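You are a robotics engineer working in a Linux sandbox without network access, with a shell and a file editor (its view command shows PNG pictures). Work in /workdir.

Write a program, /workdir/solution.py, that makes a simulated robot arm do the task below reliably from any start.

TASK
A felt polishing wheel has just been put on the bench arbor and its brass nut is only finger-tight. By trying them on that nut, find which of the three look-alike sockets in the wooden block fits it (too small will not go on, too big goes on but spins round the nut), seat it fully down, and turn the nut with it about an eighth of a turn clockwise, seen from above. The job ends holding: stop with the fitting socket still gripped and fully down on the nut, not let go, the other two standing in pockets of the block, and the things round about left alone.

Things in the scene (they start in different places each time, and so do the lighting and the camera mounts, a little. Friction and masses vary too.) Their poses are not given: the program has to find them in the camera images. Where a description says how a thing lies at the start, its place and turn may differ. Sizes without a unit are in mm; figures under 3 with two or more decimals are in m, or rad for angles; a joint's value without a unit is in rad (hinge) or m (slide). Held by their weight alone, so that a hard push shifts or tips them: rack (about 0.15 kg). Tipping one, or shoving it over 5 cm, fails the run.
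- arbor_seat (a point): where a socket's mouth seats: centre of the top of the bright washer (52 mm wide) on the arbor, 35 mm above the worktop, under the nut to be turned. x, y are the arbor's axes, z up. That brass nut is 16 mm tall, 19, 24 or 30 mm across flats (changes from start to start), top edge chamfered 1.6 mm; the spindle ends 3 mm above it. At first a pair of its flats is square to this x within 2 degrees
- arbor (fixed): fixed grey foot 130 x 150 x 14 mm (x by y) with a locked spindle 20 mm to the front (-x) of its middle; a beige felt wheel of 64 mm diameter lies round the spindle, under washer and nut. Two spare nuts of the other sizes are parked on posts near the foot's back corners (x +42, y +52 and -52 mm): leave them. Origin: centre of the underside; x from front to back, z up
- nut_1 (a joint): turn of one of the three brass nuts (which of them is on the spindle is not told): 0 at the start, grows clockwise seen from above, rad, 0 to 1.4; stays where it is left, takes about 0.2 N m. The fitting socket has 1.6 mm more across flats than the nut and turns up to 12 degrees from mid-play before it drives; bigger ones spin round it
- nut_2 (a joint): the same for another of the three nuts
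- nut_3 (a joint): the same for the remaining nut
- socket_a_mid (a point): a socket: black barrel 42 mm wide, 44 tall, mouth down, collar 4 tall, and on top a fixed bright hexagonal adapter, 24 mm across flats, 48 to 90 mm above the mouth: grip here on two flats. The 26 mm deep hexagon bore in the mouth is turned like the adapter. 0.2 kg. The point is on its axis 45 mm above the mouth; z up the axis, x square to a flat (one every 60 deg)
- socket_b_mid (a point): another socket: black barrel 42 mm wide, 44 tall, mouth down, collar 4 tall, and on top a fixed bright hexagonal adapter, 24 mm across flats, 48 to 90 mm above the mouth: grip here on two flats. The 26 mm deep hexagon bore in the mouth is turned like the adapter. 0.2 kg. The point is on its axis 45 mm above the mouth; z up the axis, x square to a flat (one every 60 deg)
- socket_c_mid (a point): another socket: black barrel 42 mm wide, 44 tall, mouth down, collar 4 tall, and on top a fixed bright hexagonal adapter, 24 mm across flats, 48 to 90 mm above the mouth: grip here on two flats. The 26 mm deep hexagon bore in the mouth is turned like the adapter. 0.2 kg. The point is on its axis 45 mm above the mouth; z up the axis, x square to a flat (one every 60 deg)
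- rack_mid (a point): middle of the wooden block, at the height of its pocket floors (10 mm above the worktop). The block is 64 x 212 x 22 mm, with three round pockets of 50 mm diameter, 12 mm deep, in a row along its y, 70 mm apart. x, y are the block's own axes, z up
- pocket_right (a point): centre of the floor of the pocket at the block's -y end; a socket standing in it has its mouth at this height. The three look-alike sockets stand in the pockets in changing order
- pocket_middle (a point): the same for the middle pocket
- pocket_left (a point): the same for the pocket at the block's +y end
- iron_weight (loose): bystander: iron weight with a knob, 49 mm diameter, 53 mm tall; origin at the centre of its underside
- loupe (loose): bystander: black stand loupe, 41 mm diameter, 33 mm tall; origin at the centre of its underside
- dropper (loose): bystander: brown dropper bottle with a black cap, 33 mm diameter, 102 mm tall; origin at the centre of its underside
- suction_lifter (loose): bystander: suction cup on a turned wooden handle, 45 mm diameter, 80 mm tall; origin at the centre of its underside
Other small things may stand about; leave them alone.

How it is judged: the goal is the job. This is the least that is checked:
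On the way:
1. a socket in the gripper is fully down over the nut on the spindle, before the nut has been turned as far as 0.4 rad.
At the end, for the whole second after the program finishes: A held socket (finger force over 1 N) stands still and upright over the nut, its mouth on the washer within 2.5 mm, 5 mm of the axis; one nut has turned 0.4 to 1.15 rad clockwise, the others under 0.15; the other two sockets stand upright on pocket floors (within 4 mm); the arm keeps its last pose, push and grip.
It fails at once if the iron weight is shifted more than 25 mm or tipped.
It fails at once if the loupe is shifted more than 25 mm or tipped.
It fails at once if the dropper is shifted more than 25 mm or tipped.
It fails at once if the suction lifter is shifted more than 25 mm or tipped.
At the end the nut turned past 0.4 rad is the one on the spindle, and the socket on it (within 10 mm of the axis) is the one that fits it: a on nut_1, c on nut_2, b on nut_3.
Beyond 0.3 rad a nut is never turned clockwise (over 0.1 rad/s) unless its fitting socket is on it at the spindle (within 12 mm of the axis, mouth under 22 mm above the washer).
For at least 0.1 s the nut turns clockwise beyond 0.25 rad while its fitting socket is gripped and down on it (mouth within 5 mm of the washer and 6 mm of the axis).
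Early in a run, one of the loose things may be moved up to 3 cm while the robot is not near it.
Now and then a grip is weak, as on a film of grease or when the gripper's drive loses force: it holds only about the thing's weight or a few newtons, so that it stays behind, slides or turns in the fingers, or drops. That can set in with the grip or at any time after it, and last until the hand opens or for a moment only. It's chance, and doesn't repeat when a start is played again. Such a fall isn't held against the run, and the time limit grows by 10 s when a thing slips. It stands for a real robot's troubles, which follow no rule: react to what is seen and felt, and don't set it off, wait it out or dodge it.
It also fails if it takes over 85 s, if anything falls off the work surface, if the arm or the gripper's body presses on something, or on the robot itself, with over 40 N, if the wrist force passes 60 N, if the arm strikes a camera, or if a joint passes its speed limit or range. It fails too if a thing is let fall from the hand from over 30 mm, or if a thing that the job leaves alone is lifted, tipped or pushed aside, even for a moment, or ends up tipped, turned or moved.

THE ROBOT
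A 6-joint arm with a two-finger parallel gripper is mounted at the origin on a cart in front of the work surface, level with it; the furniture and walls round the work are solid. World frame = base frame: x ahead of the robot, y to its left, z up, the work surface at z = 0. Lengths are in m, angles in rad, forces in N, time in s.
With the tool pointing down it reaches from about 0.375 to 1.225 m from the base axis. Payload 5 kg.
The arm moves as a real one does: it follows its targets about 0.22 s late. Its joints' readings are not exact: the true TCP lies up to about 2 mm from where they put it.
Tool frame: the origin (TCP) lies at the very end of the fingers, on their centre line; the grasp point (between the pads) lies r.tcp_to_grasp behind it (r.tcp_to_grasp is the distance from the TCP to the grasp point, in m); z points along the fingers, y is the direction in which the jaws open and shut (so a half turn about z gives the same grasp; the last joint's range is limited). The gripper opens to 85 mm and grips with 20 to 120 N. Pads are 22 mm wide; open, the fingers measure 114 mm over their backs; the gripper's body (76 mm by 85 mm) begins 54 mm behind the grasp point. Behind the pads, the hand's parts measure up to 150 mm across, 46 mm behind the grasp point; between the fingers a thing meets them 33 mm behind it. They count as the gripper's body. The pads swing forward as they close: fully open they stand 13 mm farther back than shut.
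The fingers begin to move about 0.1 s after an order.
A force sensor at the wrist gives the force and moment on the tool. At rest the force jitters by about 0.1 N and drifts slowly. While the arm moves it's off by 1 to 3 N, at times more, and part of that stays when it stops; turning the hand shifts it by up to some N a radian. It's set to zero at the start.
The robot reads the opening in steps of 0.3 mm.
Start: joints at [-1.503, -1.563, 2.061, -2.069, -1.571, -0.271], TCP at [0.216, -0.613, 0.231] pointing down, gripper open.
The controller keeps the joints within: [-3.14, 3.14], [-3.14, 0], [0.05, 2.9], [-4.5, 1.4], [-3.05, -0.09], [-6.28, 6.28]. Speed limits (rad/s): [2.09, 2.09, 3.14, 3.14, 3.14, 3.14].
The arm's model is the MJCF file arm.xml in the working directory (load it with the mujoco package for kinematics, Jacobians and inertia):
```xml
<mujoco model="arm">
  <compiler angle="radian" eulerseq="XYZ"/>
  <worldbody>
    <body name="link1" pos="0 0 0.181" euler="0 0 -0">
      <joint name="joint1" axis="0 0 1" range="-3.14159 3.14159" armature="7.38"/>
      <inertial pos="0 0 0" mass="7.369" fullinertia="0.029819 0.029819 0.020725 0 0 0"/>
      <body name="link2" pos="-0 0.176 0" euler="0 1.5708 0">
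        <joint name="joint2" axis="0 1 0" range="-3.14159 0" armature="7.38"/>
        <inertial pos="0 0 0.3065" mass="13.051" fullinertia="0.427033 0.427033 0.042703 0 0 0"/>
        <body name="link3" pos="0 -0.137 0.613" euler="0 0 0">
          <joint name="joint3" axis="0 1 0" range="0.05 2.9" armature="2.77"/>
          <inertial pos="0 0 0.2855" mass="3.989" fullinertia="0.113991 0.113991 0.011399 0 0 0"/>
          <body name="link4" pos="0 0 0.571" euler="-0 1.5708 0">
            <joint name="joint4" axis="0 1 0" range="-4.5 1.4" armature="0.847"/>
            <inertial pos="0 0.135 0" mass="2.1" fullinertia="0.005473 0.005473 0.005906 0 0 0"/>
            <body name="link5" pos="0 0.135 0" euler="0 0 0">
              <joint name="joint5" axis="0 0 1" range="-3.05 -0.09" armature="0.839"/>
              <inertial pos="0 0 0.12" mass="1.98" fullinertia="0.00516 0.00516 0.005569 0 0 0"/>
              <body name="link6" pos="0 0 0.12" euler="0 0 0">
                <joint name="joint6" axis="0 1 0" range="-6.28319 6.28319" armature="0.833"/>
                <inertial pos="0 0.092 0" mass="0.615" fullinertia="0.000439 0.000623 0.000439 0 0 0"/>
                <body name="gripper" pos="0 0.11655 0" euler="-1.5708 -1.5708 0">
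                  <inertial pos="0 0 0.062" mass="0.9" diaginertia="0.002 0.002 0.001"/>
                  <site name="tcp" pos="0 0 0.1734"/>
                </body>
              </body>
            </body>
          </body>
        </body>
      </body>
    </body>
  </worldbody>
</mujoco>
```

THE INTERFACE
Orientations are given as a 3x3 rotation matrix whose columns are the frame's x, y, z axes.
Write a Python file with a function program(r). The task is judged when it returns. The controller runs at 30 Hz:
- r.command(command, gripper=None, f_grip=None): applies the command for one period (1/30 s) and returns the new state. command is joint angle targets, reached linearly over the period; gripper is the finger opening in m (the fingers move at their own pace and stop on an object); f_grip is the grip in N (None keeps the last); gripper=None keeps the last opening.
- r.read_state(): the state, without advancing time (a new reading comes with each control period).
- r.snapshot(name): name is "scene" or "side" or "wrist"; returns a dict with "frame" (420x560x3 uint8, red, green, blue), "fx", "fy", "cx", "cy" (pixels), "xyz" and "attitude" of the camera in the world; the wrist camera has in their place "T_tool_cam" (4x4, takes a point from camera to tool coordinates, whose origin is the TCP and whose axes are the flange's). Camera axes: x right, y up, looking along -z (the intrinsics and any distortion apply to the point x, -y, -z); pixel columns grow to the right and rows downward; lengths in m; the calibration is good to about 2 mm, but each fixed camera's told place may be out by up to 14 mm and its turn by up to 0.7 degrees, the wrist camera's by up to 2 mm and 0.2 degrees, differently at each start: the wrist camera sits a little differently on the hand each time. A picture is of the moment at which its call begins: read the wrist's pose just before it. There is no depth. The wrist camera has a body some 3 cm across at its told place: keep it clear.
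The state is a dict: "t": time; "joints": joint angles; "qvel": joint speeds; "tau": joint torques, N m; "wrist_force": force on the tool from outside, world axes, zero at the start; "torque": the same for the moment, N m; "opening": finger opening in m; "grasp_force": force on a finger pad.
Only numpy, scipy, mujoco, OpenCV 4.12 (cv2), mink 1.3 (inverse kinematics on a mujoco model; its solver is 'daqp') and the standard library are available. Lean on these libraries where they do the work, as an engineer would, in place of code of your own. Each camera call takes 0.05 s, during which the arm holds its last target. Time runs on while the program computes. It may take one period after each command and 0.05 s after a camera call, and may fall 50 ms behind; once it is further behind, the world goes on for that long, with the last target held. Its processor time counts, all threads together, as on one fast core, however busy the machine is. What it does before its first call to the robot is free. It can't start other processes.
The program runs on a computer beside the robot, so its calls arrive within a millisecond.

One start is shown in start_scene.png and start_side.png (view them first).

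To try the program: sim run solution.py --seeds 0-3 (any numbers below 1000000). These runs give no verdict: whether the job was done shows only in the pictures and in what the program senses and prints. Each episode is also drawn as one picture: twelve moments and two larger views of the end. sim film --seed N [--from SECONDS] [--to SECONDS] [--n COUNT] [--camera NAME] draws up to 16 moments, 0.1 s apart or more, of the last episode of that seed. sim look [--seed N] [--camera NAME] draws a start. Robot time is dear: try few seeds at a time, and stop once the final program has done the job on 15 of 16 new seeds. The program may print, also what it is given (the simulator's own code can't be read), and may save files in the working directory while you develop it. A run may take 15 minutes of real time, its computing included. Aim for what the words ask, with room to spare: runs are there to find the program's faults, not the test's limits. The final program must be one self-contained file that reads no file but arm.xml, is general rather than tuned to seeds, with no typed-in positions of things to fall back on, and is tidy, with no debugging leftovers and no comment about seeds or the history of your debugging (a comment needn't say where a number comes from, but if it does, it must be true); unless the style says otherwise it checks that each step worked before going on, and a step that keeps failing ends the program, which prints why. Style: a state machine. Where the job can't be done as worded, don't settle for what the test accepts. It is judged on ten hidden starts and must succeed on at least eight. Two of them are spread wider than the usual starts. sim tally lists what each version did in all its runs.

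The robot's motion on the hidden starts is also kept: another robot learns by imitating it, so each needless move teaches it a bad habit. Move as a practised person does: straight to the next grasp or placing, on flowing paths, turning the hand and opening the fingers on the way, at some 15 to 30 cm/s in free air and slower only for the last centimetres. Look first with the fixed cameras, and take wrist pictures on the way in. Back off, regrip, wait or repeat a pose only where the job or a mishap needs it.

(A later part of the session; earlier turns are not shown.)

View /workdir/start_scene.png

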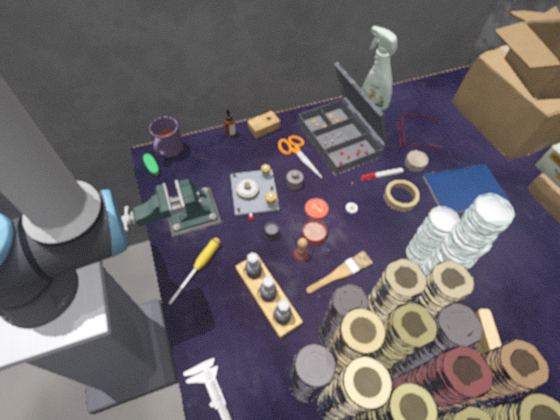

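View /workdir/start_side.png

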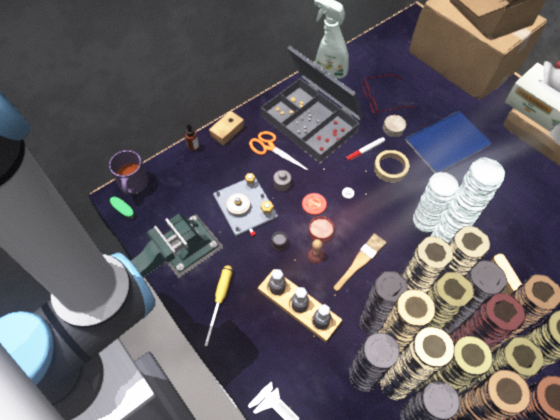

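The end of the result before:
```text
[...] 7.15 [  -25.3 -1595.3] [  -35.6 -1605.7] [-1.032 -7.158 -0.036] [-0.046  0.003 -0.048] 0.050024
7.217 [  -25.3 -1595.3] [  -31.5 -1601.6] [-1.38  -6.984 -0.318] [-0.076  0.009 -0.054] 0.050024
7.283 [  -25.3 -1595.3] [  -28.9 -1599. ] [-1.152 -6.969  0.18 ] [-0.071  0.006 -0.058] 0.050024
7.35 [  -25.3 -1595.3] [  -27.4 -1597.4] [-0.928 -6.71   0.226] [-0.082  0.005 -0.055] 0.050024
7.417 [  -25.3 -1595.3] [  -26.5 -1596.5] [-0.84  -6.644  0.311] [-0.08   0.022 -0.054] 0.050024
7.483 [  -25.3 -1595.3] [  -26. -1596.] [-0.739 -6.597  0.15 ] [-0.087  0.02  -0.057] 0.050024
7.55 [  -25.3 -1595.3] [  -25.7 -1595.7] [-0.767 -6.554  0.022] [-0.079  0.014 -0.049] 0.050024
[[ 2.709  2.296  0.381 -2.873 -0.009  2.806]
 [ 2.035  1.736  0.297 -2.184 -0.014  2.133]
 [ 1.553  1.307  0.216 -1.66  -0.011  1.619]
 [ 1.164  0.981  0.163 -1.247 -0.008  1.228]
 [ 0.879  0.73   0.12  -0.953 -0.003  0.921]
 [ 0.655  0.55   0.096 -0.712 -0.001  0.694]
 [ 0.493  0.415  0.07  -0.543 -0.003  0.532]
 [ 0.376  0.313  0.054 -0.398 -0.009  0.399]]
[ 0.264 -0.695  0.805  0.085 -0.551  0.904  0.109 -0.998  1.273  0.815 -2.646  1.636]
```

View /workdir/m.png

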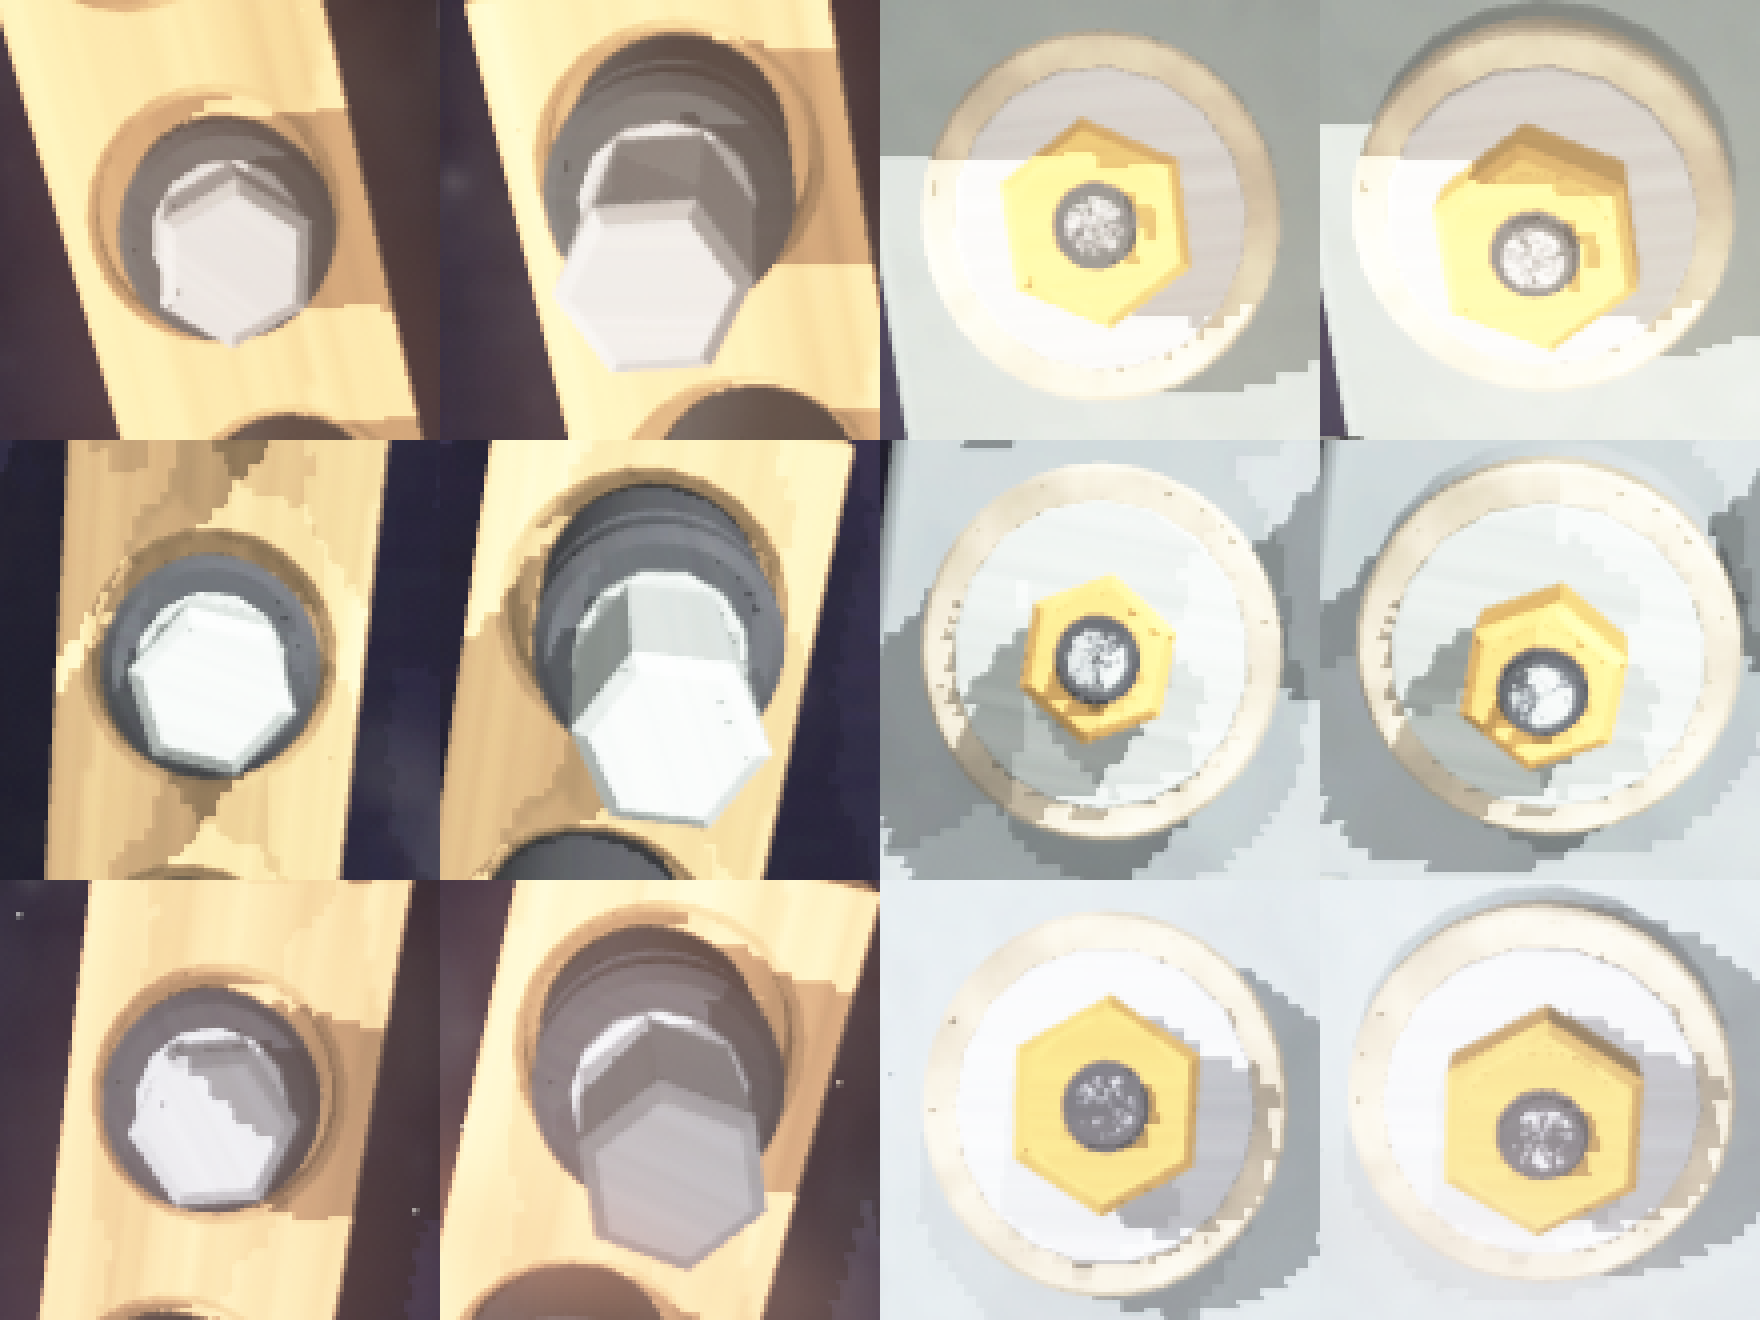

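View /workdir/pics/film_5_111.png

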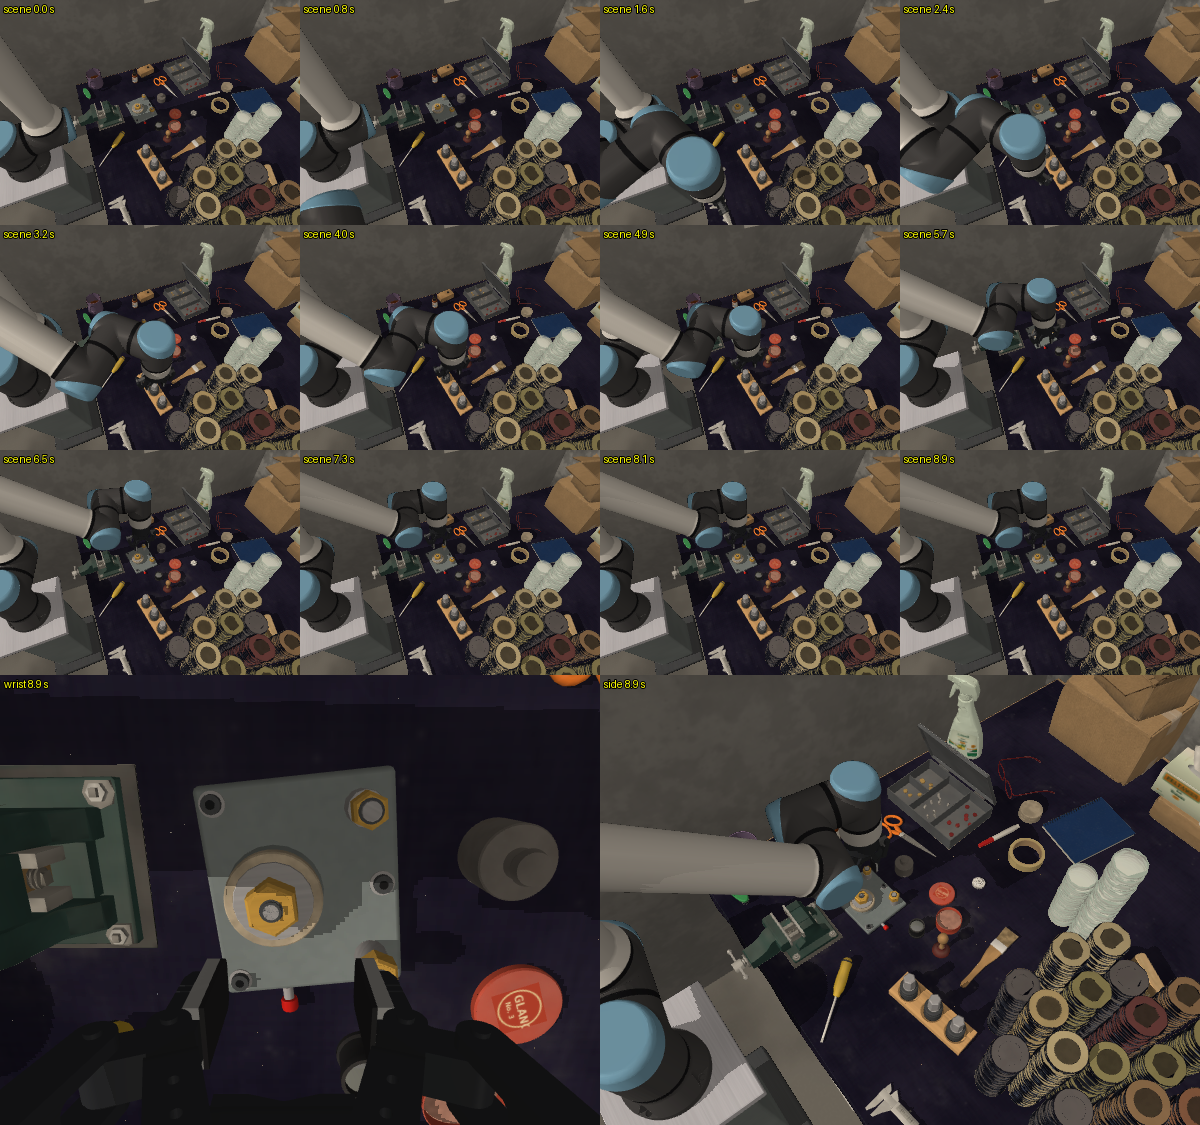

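```bash
cd /workdir; cat > p0_head.py <<'E'
"""Find the socket that fits the arbor nut by trying them, seat it and give the nut an eighth of a turn.

The fixed cameras place the block and the arbor roughly. Wrist pictures taken on the way in place
the sockets, the nut and the socket in the hand by fitting their outlines. Height at contact tells
whether a socket has gone on, and the moment about its axis tells whether it drives the nut.
Lengths are in m, angles in rad, forces in N.
"""
from collections import deque
from dataclasses import dataclass

import cv2
import mink
import mujoco
import numpy as np
from scipy.ndimage import maximum_filter
from scipy.spatial.transform import Rotation

cv2.setNumThreads(1)

# The things.
FLAT = np.pi / 3                  # a hexagon repeats after this turn
BLOCK_HALF, BLOCK_TOP = (0.032, 0.106), 0.022
POCKET_PITCH, POCKET_FLOOR = 0.070, 0.010
FOOT_HALF, FOOT_TOP = (0.065, 0.075), 0.014
SPINDLE, POSTS = (-0.020, 0.0), ((0.042, 0.052), (0.042, -0.052))
WASHER_TOP, NUT_HEIGHT, NUT_CHAMFER = 0.035, 0.016, 0.0016
NUT_SIZES = (0.019, 0.024, 0.030)
BARREL_RADIUS, COLLAR_RADIUS, ADAPTER_FLATS, SOCKET_HEIGHT = 0.021, 0.015, 0.024, 0.090
BENCH = ((0.28, 1.0), (-0.48, 0.45))   # the part of the worktop that is searched, in x and y

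E
cat > p1_vision.py <<'E'

# ---------------------------------------------------------------------------- geometry

def wrap(angle, period=2 * np.pi):
    return (angle + period / 2) % period - period / 2


def turn_z(angle):
    c, s = np.cos(angle), np.sin(angle)
    return np.array([[c, -s, 0.0], [s, c, 0.0], [0.0, 0.0, 1.0]])


def turn_y(angle):
    c, s = np.cos(angle), np.sin(angle)
    return np.array([[c, 0.0, s], [0.0, 1.0, 0.0], [-s, 0.0, c]])


def ring(radius, z, corners=32):
    angle = (np.arange(corners) + 0.5) * 2 * np.pi / corners
    return np.column_stack([radius * np.cos(angle), radius * np.sin(angle), np.full(corners, z)])


def hexagon(flats, z):
    """Corners of a hexagon with a flat square to x."""
    return ring(flats / np.sqrt(3), z, 6)


def placed(points, pose):
    """Points of a thing at pose (x, y, z, yaw[, lean about its y])."""
    turn = turn_z(pose[3]) @ turn_y(pose[4]) if len(pose) > 4 else turn_z(pose[3])
    return points @ turn.T + pose[:3]


def nut_shape(size):
    return np.vstack([hexagon(size, 0.0), hexagon(size, NUT_HEIGHT - NUT_CHAMFER),
                      hexagon(size - 2 * NUT_CHAMFER, NUT_HEIGHT)])


ADAPTER = np.vstack([hexagon(ADAPTER_FLATS, 0.048), hexagon(ADAPTER_FLATS, SOCKET_HEIGHT - 0.0015),
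                     hexagon(ADAPTER_FLATS - 0.003, SOCKET_HEIGHT)])
COLLAR = np.vstack([ring(COLLAR_RADIUS, 0.044), ring(COLLAR_RADIUS, 0.048)])
BARREL = np.vstack([ring(BARREL_RADIUS, 0.0), ring(BARREL_RADIUS, 0.043)])
BLOCK = np.array([[x * BLOCK_HALF[0], y * BLOCK_HALF[1], z]
                  for x in (-1, 1) for y in (-1, 1) for z in (0.0, BLOCK_TOP)])


# ---------------------------------------------------------------------------- vision

class View:
    """A picture together with the pose of the camera that took it."""

    def __init__(self, shot, origin, axes):
        self.shot, self.origin, self.axes = shot, np.asarray(origin), np.asarray(axes)
        self.frame = shot["frame"]

    @classmethod
    def fixed(cls, shot):
        return cls(shot, shot["xyz"], shot["attitude"])

    @classmethod
    def wrist(cls, shot, position, rotation):
        mount = np.asarray(shot["T_tool_cam"])
        return cls(shot, position + rotation @ mount[:3, 3], rotation @ mount[:3, :3])

    def project(self, points):
        p = (points - self.origin) @ self.axes
        depth = np.maximum(-p[..., 2], 1e-3)
        return np.stack([self.shot["cx"] + self.shot["fx"] * p[..., 0] / depth,
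                         self.shot["cy"] - self.shot["fy"] * p[..., 1] / depth], axis=-1)

    def colours(self, pixels):
        """Red, green and blue at a 2-d array of pixel positions; black outside the picture."""
        return cv2.remap(self.frame, pixels.astype(np.float32), None, cv2.INTER_LINEAR).astype(np.float32)

    def plan(self, grid, z):
        """The picture as a map of the level plane at height z."""
        return self.colours(self.project(np.dstack([grid.x, grid.y, np.full_like(grid.x, z)])))


class Grid:
    def __init__(self, x_range, y_range, cell):
        self.cell = cell
        self.x, self.y = np.meshgrid(np.arange(*x_range, cell), np.arange(*y_range, cell))

    @classmethod
    def around(cls, centre, half, cell):
        return cls((centre[0] - half, centre[0] + half), (centre[1] - half, centre[1] + half), cell)

    def stencil(self, half, yaw):
        """Coordinates of a kernel's cells in the axes of a thing turned by yaw."""
        n = int(np.ceil(half / self.cell))
        u, v = np.meshgrid(*[np.arange(-n, n + 1) * self.cell] * 2)
        return u * np.cos(yaw) + v * np.sin(yaw), v * np.cos(yaw) - u * np.sin(yaw)

    def peak(self, scores, near=None, radius=np.inf):
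        """Best of scores[..., row, column] within radius of near: its place, leading index and score."""
        if near is not None:
            scores = np.where(np.hypot(self.x - near[0], self.y - near[1]) <= radius, scores, -np.inf)
        index = np.unravel_index(np.argmax(scores), scores.shape)
        return np.array([self.x[index[-2:]], self.y[index[-2:]]]), index[0], scores[index]


def ramp(value, low, high):
    return np.clip((value - low) / (high - low), 0, 1)


def wood_like(rgb):
    r, g, b = np.moveaxis(rgb, -1, 0)
    return ramp((r - b) / (r + 30), 0.05, 0.15) * ramp((g - b) / (g + 30), 0.0, 0.08) * ramp(r, 60, 110)


def brass_like(rgb):
    r, g, b = np.moveaxis(rgb, -1, 0)
    return ramp((np.minimum(r, g) - b) / (g + 30), 0.12, 0.3) * ramp(r, 60, 100)


def grey_like(rgb):
    r, g, b = np.moveaxis(rgb, -1, 0)
    return ramp(g, 55, 95) * ramp(np.abs(r - b) / (g + 30), 0.33, 0.17)


def contrast(feature, inside, outside):
    """At each cell, the mean of a feature over one mask less its mean over another."""
    kernel = inside / inside.sum() - outside / outside.sum()
    return cv2.filter2D(feature, -1, kernel.astype(np.float32), borderType=cv2.BORDER_CONSTANT)


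def block_scores(view, grid, yaws):
    """How much each place and turn looks like a wooden rim round a row of sockets."""
    wood = wood_like(view.plan(grid, BLOCK_TOP))
    scores = []
    for yaw in yaws:
        x, y = grid.stencil(0.13, yaw)
        beyond = np.maximum(np.abs(x) - BLOCK_HALF[0], np.abs(y) - BLOCK_HALF[1])
        sockets = (np.abs(y) < 0.1) & (np.hypot(x, wrap(y, POCKET_PITCH)) < BARREL_RADIUS)
        scores.append(contrast(wood, (beyond < 0) & ~sockets, sockets | ((beyond > 0.004) & (beyond < 0.012))))
    return np.array(scores)


def arbor_scores(view, grid, yaws):
    """How much each place and turn looks like a grey foot that carries three brass nuts."""
    grey = grey_like(view.plan(grid, FOOT_TOP))
    brass = cv2.dilate(brass_like(view.plan(grid, WASHER_TOP + NUT_HEIGHT / 2)), np.ones((3, 3)))
    brass = cv2.blur(brass, (3, 3))
    rows, columns = np.indices(brass.shape, dtype=np.float32)
    scores = []
    for yaw in yaws:
        x, y = grid.stencil(0.12, yaw)
        beyond = np.maximum(np.abs(x) - FOOT_HALF[0], np.abs(y) - FOOT_HALF[1])
        foot = contrast(grey, (beyond < 0) & (beyond > -0.02), (beyond > 0.005) & (beyond < 0.02))
        shifts = (np.array([SPINDLE, *POSTS]) @ turn_z(yaw)[:2, :2].T / grid.cell).astype(np.float32)
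        nuts = np.mean([cv2.remap(brass, columns + u, rows + v, cv2.INTER_LINEAR) for u, v in shifts], axis=0)
        scores.append(foot * (0.6 + 0.4 * nuts))
    return np.array(scores)


def find_on_bench(views, scorer):
    """Rough (x, y, yaw) on which the fixed cameras agree, and its score."""
    grid = Grid(*BENCH, 0.006)
    yaws = np.radians(np.arange(-60, 61, 7.5))
    maps = [scorer(view, grid, yaws) for view in views]
    agreed = np.mean([maximum_filter(scores, (1, 7, 7)) for scores in maps], axis=0)
    place, turn, score = grid.peak(agreed)
    places = [grid.peak(scores[turn], place, 0.045)[0] for scores in maps]
    return np.array([*np.mean(places, axis=0), yaws[turn]]), score


def covered(pixels, outline, margin):
    """Which pixels lie inside a convex outline grown by margin."""
    edges = np.roll(outline, -1, axis=0) - outline
    normals = np.column_stack([edges[:, 1], -edges[:, 0]]) / np.maximum(np.hypot(*edges.T), 1e-9)[:, None]
    return np.all(pixels @ normals.T - np.sum(outline * normals, axis=1) < margin, axis=1)


def hull(pixels):
    return cv2.convexHull(pixels.astype(np.float32), returnPoints=False)[:, 0]


def silhouette(view, parts, pose, blinds=()):
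    """Samples along the visible outline of convex parts, each of which hides those after it.

    Returns the samples in the thing's own frame and the outline's outward normals in the picture.
    """
    blinds, samples, normals = list(blinds), [], []
    for part in parts:
        pixels = view.project(placed(part, pose))
        first = hull(pixels)
        second = np.roll(first, -1)
        edges = pixels[second] - pixels[first]
        lengths = np.maximum(np.hypot(*edges.T), 1e-9)
        ends = np.cumsum(lengths)
        along = np.linspace(0, ends[-1], int(np.clip(ends[-1] / 2, 24, 160)), endpoint=False)
        edge = np.searchsorted(ends, along, side="right")
        share = (1 - (ends[edge] - along) / lengths[edge])[:, None]
        points = part[first[edge]] * (1 - share) + part[second[edge]] * share
        spots = view.project(placed(points, pose))
        seen = np.all((spots > 4) & (spots < np.array(view.frame.shape[1::-1]) - 5), axis=1)
        for blind in blinds:
            seen &= ~covered(spots, blind, 2.0)
        samples.append(points[seen])
        normals.append((np.column_stack([edges[:, 1], -edges[:, 0]]) / lengths[:, None])[edge][seen])
        blinds.append(pixels[first])
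    return np.vstack(samples), np.vstack(normals)


def any_edge(step):
    """Strength of a step in colour, with a change of hue counting for more than one of brightness."""
    return np.hypot(step.mean(axis=-1), 1.2 * (step[..., 0] - step[..., 2]))


def brass_edge(step):
    """Strength of a step from yellow to grey."""
    return np.maximum(step[..., 2] - step[..., :2].mean(axis=-1), 0)


def wood_edge(step):
    """Strength of a step from wood to the dark worktop."""
    return np.maximum(-step[..., 0], 0)


def edge_profiles(view, spots, normals, reach, edge):
    """Offsets along the normals, and the edge strength at each of them for each spot."""
    offsets = np.arange(-reach - 1.5, reach + 1.6, 0.5)
    rgb = view.colours(spots[:, None] + offsets[:, None] * normals[:, None])
    return offsets[1:-1], edge(rgb[:, 2:] - rgb[:, :-2])


def fit_outline(view, parts, guess, spread, edge, blinds=(), reaches=(5, 3, 2, 2)):
    """Move a pose until the parts' outline lies on the picture's edges.

    spread says how far each number of the pose may be from the guess. Returns the pose and the
    share of the visible outline that then has an edge under it.
    """
    guess, spread = np.array(guess, float), np.array(spread, float)
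    pose, support = guess.copy(), 0.0
    for reach in reaches:
        samples, normals = silhouette(view, parts, pose, blinds)
        if len(samples) < 20:
            return guess, 0.0
        spots = view.project(placed(samples, pose))
        offsets, strength = edge_profiles(view, spots, normals, reach, edge)
        best = 2 + np.argmax((strength / (1 + 0.5 * (offsets / reach) ** 2))[:, 2:-2], axis=1)
        window = best[:, None] + np.arange(-2, 3)
        peak = np.take_along_axis(strength, window, axis=1) ** 2 + 1e-6
        gap = np.sum(peak * offsets[window], axis=1) / peak.sum(axis=1)
        trust = ramp(np.sqrt(peak[:, 2]), 4, 20)
        slopes = np.column_stack([np.sum((view.project(placed(samples, pose + nudge)) - spots) * normals, axis=1)
                                  for nudge in 1e-5 * np.eye(len(pose))]) / 1e-5
        step = np.zeros(len(pose))
        for scale in (reach, reach / 2, reach / 4, reach / 4):
            weight = trust / (1 + ((gap - slopes @ step) / scale) ** 2)
            step = np.linalg.solve(slopes.T * weight @ slopes + np.diag(spread ** -2),
                                   slopes.T @ (weight * gap) + (guess - pose) / spread ** 2)
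        pose += step
        support = np.mean((np.abs(gap - slopes @ step) < 0.9) & (trust > 0.3))
    return pose, support


def best_turn(view, parts, pose, edge, blinds=()):
    """The turn of a hexagonal thing that puts most edge under its outline, and the edge found."""
    trials = []
    for yaw in np.arange(0, FLAT, FLAT / 10):
        turned = np.array([*pose[:3], yaw])
        samples, normals = silhouette(view, parts, turned, blinds)
        if len(samples) >= 20:
            _, strength = edge_profiles(view, view.project(placed(samples, turned)), normals, 0.5, edge)
            trials.append((np.sqrt(strength.max(axis=1)).mean(), yaw))
    strength, yaw = max(trials, default=(0.0, 0.0))
    return yaw, strength


def locate_block(view, rough, blinds):
    """Pose of the block from a wrist picture, or None."""
    grid = Grid.around(rough, 0.17, 0.004)
    yaws = rough[2] + np.radians([-8, -4, 0, 4, 8])
    place, turn, _ = grid.peak(block_scores(view, grid, yaws), rough, 0.04)
    pose, support = fit_outline(view, [BLOCK], [*place, 0, yaws[turn]], [0.02, 0.02, 1e-5, 0.2],
                                wood_edge, blinds, reaches=(8, 5, 3, 2))
    return pose if support > 0.45 else None


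def locate_socket(view, rough, radius, blinds):
    """Pose of the mouth of a socket standing in a pocket within radius of rough, or None."""
    samples, normals = silhouette(view, [ADAPTER, BARREL], [*rough[:3], 0], blinds)
    if len(samples) < 20:
        return None
    steps = np.arange(-radius, radius + 1e-6, 0.001)
    places = np.array([[rough[0] + x, rough[1] + y, rough[2]] for x in steps for y in steps])
    spots = view.project(places[:, None] + samples[::2])
    strength = any_edge(view.colours(spots + 1.5 * normals[::2]) - view.colours(spots - 1.5 * normals[::2]))
    place = places[np.argmax(np.sqrt(strength).mean(axis=1))]
    parts, spread = [ADAPTER, BARREL], [0.01, 0.01, 1e-5, 0.3]
    pose = np.array([*place, 0.0])
    for _ in range(2):
        pose[3], _ = best_turn(view, [ADAPTER], pose, any_edge, blinds)
        pose, support = fit_outline(view, parts, pose, spread, any_edge, blinds, reaches=(3, 2))
    return pose if support > 0.5 else None


def locate_nut(view, rough, blinds):
    """Pose of the nut's underside and its size across flats, or None."""
    grid = Grid.around(rough, 0.07, 0.001)
    brass = brass_like(view.plan(grid, WASHER_TOP + NUT_HEIGHT / 2))
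    radius = np.hypot(*grid.stencil(0.026, 0.0))
    scores = [contrast(brass, (radius > 0.007) & (radius < size / 2),
                       (radius < 0.004) | ((radius > 0.62 * size) & (radius < 0.025))) for size in NUT_SIZES]
    place, _, score = grid.peak(np.array(scores), rough, 0.035)
    if score < 0.35:
        return None
    centre = np.array([*place, WASHER_TOP])
    turns = [best_turn(view, [nut_shape(size)], centre, brass_edge, blinds) for size in NUT_SIZES]
    fits = [(*fit_outline(view, [nut_shape(size)], [*centre, yaw], [0.01, 0.01, 1e-5, 0.3], brass_edge, blinds,
                          reaches=(3, 2, 2)), size) for size, (yaw, _) in zip(NUT_SIZES, turns)]
    pose, support, size = max(fits, key=lambda fit: fit[1])
    return (pose, size) if support > 0.6 else None

E
cat p0_head.py p1_vision.py > vis.py
cat > tv.py <<'E'
from vis import *
import vis,pickle,glob,time
np.set_printoptions(precision=4,suppress=True,linewidth=200)
of=vis.fit_outline;last=[]
def ff(*a,**k):
    o=of(*a,**k);last.append(round(o[1],2));return o
vis.fit_outline=ff
def draw(im,v,parts,pose):
    s,n=silhouette(v,parts,pose)
    for p in v.project(placed(s,pose)): cv2.circle(im,tuple(((p+.5)*3).astype(int).tolist()),1,(0,0,255),-1)
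tiles=[]
def T(f,*a):
    t=time.process_time();last.clear();o=f(*a);return o,f'{(time.process_time()-t)*1000:.0f}ms {[float(x) for x in last]}'
for f in sorted(glob.glob('d/w_*')):
    d=pickle.load(open(f,'rb'));vs=[View.fixed(c) for c in d['cams'].values()]
    (rk,s1),t=T(find_on_bench,vs,block_scores);(ab,s2),t2=T(find_on_bench,vs,arbor_scores);print(f,rk,s1,t,ab,s2,t2)
    nut=ab[:2]+turn_z(ab[2])[:2,:2]@SPINDLE;row=[]
    for i,(s,(x,R),sh) in enumerate(d['pics']):
        v=View.wrist(sh,x,R);im=cv2.resize(v.frame[...,::-1],None,fx=3,fy=3,interpolation=cv2.INTER_NEAREST)
        if i<5:
            b,t=T(locate_block,v,rk,());print(i,v.origin,'block',b,t)
            if b is None: continue
            draw(im,v,[BLOCK],b)
            for k in(1,0,-1):
                c=placed(np.array([0,k*.07,.01]),b);p,t=T(locate_socket,v,c,.005,());print('     ',k,p,None if p is None else (p[:2]-c[:2],round(np.degrees(p[3])%60,1)),t)
                if p is not None: draw(im,v,[ADAPTER,BARREL],p)
            if i in(2,4): row.append(im[:1000,600:1100])
        else:
            o,t=T(locate_nut,v,nut,());print(i,v.origin,'nut',o,t)
            if o and i==9: draw(im,v,[nut_shape(o[1])],o[0]);row.append(im[:1000,600:1100])
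    tiles.append(np.hstack(row))
cv2.imwrite('m.png',np.vstack(tiles[::2]))
E
python tv.py
```

View /workdir/m.png

```text
d/w_0.540_-0.240.pkl [ 0.547  -0.24    0.1309] 0.6439197 69ms [] [0.607  0.09   0.1309] 0.84673524 78ms []
0 [ 0.503  -0.2648  0.3706] block [ 0.5455 -0.2397  0.      0.1868] 10ms [1.0]
      1 None None 3ms [0.0, 0.0]
      0 [ 0.547  -0.2398  0.01    0.9617] (array([ 0.0015, -0.0001]), np.float64(55.1)) 7ms [0.85, 0.85]
      -1 [ 0.5579 -0.3066  0.01    0.423 ] (array([-0.0006,  0.0019]), np.float64(24.2)) 8ms [0.89, 0.84]
1 [ 0.5263 -0.2292  0.3561] block [ 0.5454 -0.2401  0.      0.1866] 8ms [0.97]
      1 [ 0.5318 -0.169   0.01    0.597 ] (array([-0.0005,  0.0023]), np.float64(34.2)) 7ms [0.81, 0.9]
      0 [ 0.547  -0.2402  0.01   -0.0716] (array([ 0.0016, -0.0001]), np.float64(55.9)) 7ms [0.93, 0.91]
      -1 [ 0.5579 -0.3069  0.01    0.4626] (array([-0.0005,  0.0019]), np.float64(26.5)) 7ms [0.87, 0.86]
2 [ 0.5401 -0.2096  0.3458] block [ 0.5454 -0.2399  0.      0.186 ] 9ms [0.91]
      1 [ 0.5318 -0.1693  0.01    0.4911] (array([-0.0006,  0.0018]), np.float64(28.1)) 7ms [0.9, 0.78]
      0 [ 0.547  -0.2404  0.01   -0.0799] (array([ 0.0017, -0.0005]), np.float64(55.4)) 8ms [0.87, 0.88]
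      -1 [ 0.558  -0.3072  0.01    0.446 ] (array([-0.0003,  0.0015]), np.float64(25.6)) 7ms [0.87, 0.89]
3 [ 0.5443 -0.1692  0.3249] block [ 0.5454 -0.2393  0.      0.1846] 9ms [0.89]
      1 [ 0.532  -0.1694  0.01    0.6097] (array([-0.0005,  0.0011]), np.float64(34.9)) 9ms [0.89, 0.89]
      0 [ 0.5472 -0.2404  0.01   -0.0855] (array([ 0.0018, -0.0011]), np.float64(55.1)) 10ms [0.88, 0.88]
      -1 [ 0.5582 -0.3073  0.01    0.4446] (array([-0.0001,  0.0008]), np.float64(25.5)) 9ms [0.87, 0.86]
4 [ 0.544  -0.1048  0.2927] block [ 0.5459 -0.2397  0.      0.1854] 11ms [0.94]
      1 [ 0.5326 -0.1695  0.01    0.6078] (array([-0.0005,  0.0013]), np.float64(34.8)) 9ms [0.91, 0.93]
      0 [ 0.5478 -0.2407  0.01    0.9585] (array([ 0.0018, -0.001 ]), np.float64(54.9)) 8ms [0.89, 0.89]
      -1 [ 0.5585 -0.3063  0.01    0.656 ] (array([-0.0003,  0.0021]), np.float64(37.6)) 8ms [0.6, 0.62]
5 [ 0.5668 -0.0169  0.3006] nut None 6ms []
6 [0.5833 0.0495 0.3066] nut (array([0.581, 0.091, 0.035, 0.129]), 0.03) 16ms [0.11, 0.15, 1.0]
7 [0.5951 0.0983 0.3111] nut (array([0.5813, 0.0907, 0.035 , 0.1304]), 0.03) 14ms [0.08, 0.18, 1.0]
8 [0.5991 0.1265 0.3034] nut (array([0.5815, 0.0905, 0.035 , 0.1264]), 0.03) 14ms [0.1, 0.17, 1.0]
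9 [0.599  0.1653 0.2727] nut (array([0.5817, 0.0902, 0.035 , 0.1275]), 0.03) 13ms [0.12, 0.22, 1.0]
d/w_0.545_-0.095.pkl [ 0.547  -0.096  -0.1309] 0.58315945 60ms [] [ 0.607   0.219  -0.2618] 0.8481953 71ms []
0 [ 0.506  -0.2007  0.3705] block [ 0.545  -0.096   0.     -0.1558] 10ms [0.98]
      1 None None 0ms []
      0 None None 0ms []
      -1 [ 0.5342 -0.1645  0.01    1.0159] (array([0.    , 0.0006]), np.float64(58.2)) 8ms [0.93, 0.89]
1 [ 0.5305 -0.1231  0.356 ] block [ 0.5455 -0.0967  0.     -0.1587] 8ms [1.0]
      1 None None 0ms []
      0 [ 0.5454 -0.0951  0.01    0.2112] (array([-0.    ,  0.0015]), np.float64(12.1)) 7ms [0.93, 0.93]
      -1 [ 0.5341 -0.165   0.01    1.0306] (array([-0.0003,  0.0008]), np.float64(59.1)) 7ms [0.88, 0.87]
2 [ 0.545  -0.0737  0.3457] block [ 0.5456 -0.097   0.     -0.1599] 8ms [0.95]
      1 [ 0.5586 -0.0258  0.01    0.4175] (array([0.0018, 0.0021]), np.float64(23.9)) 7ms [0.91, 0.89]
      0 [ 0.5455 -0.0956  0.01    0.2013] (array([-0.0001,  0.0015]), np.float64(11.5)) 7ms [0.87, 0.89]
      -1 [ 0.5344 -0.1654  0.01    1.0111] (array([-0.0001,  0.0007]), np.float64(57.9)) 7ms [0.82, 0.83]
3 [ 0.5494 -0.0242  0.3249] block [ 0.546  -0.0961  0.     -0.1603] 9ms [0.91]
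      1 [ 0.5589 -0.0262  0.01    0.4012] (array([0.0017, 0.0008]), np.float64(23.0)) 7ms [0.9, 0.91]
      0 [ 0.5458 -0.0956  0.01    0.132 ] (array([-0.0002,  0.0005]), np.float64(7.6)) 7ms [0.84, 0.81]
      -1 [ 0.5346 -0.1655  0.01   -0.0169] (array([-0.0003, -0.0003]), np.float64(59.0)) 7ms [0.85, 0.84]
4 [0.5491 0.0402 0.2927] block [ 0.5463 -0.0964  0.     -0.1598] 9ms [0.92]
      1 [ 0.5592 -0.0263  0.01    0.3221] (array([0.0017, 0.001 ]), np.float64(18.5)) 7ms [0.87, 0.79]
      0 [ 0.5461 -0.0959  0.01    0.2043] (array([-0.0003,  0.0005]), np.float64(11.7)) 8ms [0.84, 0.83]
      -1 [ 0.5352 -0.163   0.01    0.0047] (array([0.    , 0.0025]), np.float64(0.3)) 9ms [0.48, 0.53]
5 [0.5677 0.122  0.3006] nut None 6ms []
6 [0.5812 0.1839 0.3066] nut (array([0.5819, 0.2282, 0.035 , 0.8487]), 0.024) 17ms [0.15, 1.0, 0.22]
7 [0.5908 0.2294 0.3111] nut (array([0.582 , 0.2278, 0.035 , 0.8554]), 0.024) 16ms [0.2, 1.0, 0.09]
8 [0.5941 0.2565 0.3034] nut (array([0.5822, 0.2276, 0.035 , 0.8466]), 0.024) 15ms [0.34, 1.0, 0.17]
9 [0.594  0.2953 0.2727] nut (array([0.5824, 0.2272, 0.035 , 0.8536]), 0.024) 15ms [0.46, 1.0, 0.25]
d/w_0.555_-0.230.pkl [ 0.556  -0.225  -0.2618] 0.7036656 56ms [] [0.574 0.165 0.   ] 0.8634678 56ms []
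0 [ 0.5097 -0.2605  0.3707] block [ 0.5569 -0.2263  0.     -0.2219] 9ms [1.0]
      1 None None 0ms []
      0 [ 0.5551 -0.2245  0.01    0.2046] (array([-0.0018,  0.0018]), np.float64(11.7)) 9ms [0.81, 0.76]
      -1 [ 0.5403 -0.2942  0.01    0.6138] (array([-0.0012,  0.0003]), np.float64(35.2)) 10ms [0.88, 0.75]
1 [ 0.5373 -0.222   0.3561] block [ 0.5566 -0.2265  0.     -0.2231] 12ms [1.0]
      1 [ 0.5709 -0.1573  0.01    0.1492] (array([-0.0011,  0.0009]), np.float64(8.5)) 7ms [0.93, 0.93]
      0 [ 0.5549 -0.2246  0.01    0.5218] (array([-0.0017,  0.0019]), np.float64(29.9)) 8ms [0.88, 0.88]
      -1 [ 0.5401 -0.2943  0.01    0.3077] (array([-0.001 ,  0.0004]), np.float64(17.6)) 8ms [0.91, 0.86]
2 [ 0.5542 -0.2002  0.3458] block [ 0.5565 -0.2267  0.     -0.224 ] 9ms [0.95]
      1 [ 0.5707 -0.1577  0.01    0.0892] (array([-0.0013,  0.0008]), np.float64(5.1)) 8ms [0.9, 0.87]
      0 [ 0.5547 -0.2248  0.01    0.6479] (array([-0.0018,  0.0019]), np.float64(37.1)) 8ms [0.78, 0.78]
      -1 [ 0.54   -0.2947  0.01    0.4619] (array([-0.001 ,  0.0003]), np.float64(26.5)) 10ms [0.93, 0.9]
3 [ 0.5593 -0.1592  0.3249] block [ 0.5567 -0.2256  0.     -0.2237] 8ms [0.9]
      1 [ 0.5706 -0.1578  0.01    0.1689] (array([-0.0017, -0.0004]), np.float64(9.7)) 8ms [0.91, 0.91]
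      0 [ 0.5548 -0.2249  0.01    0.5181] (array([-0.0019,  0.0007]), np.float64(29.7)) 7ms [0.94, 0.95]
      -1 [ 0.54   -0.2947  0.01    0.3836] (array([-0.0012, -0.0009]), np.float64(22.0)) 7ms [0.95, 0.95]
4 [ 0.5591 -0.0948  0.2927] block [ 0.5567 -0.2274  0.     -0.2234] 8ms [0.92]
      1 [ 0.571  -0.158   0.01    0.1668] (array([-0.0012,  0.0012]), np.float64(9.6)) 7ms [0.89, 0.89]
      0 [ 0.5551 -0.2253  0.01    0.5172] (array([-0.0016,  0.0021]), np.float64(29.6)) 8ms [0.91, 0.91]
      -1 [ 0.5403 -0.2952  0.01    0.371 ] (array([-0.0008,  0.0005]), np.float64(21.3)) 7ms [0.6, 0.68]
5 [0.5603 0.0175 0.3006] nut None 6ms []
6 [0.5602 0.1018 0.3066] nut None 6ms []
7 [0.5595 0.1637 0.3111] nut (array([ 0.5595,  0.1736,  0.035 , -0.0442]), 0.03) 15ms [0.0, 0.14, 1.0]
8 [0.5593 0.1964 0.3034] nut (array([ 0.5596,  0.1734,  0.035 , -0.0449]), 0.03) 15ms [0.0, 0.19, 1.0]
9 [0.559  0.2353 0.2727] nut (array([ 0.5598,  0.1731,  0.035 , -0.0465]), 0.03) 19ms [0.16, 0.19, 1.0]
```

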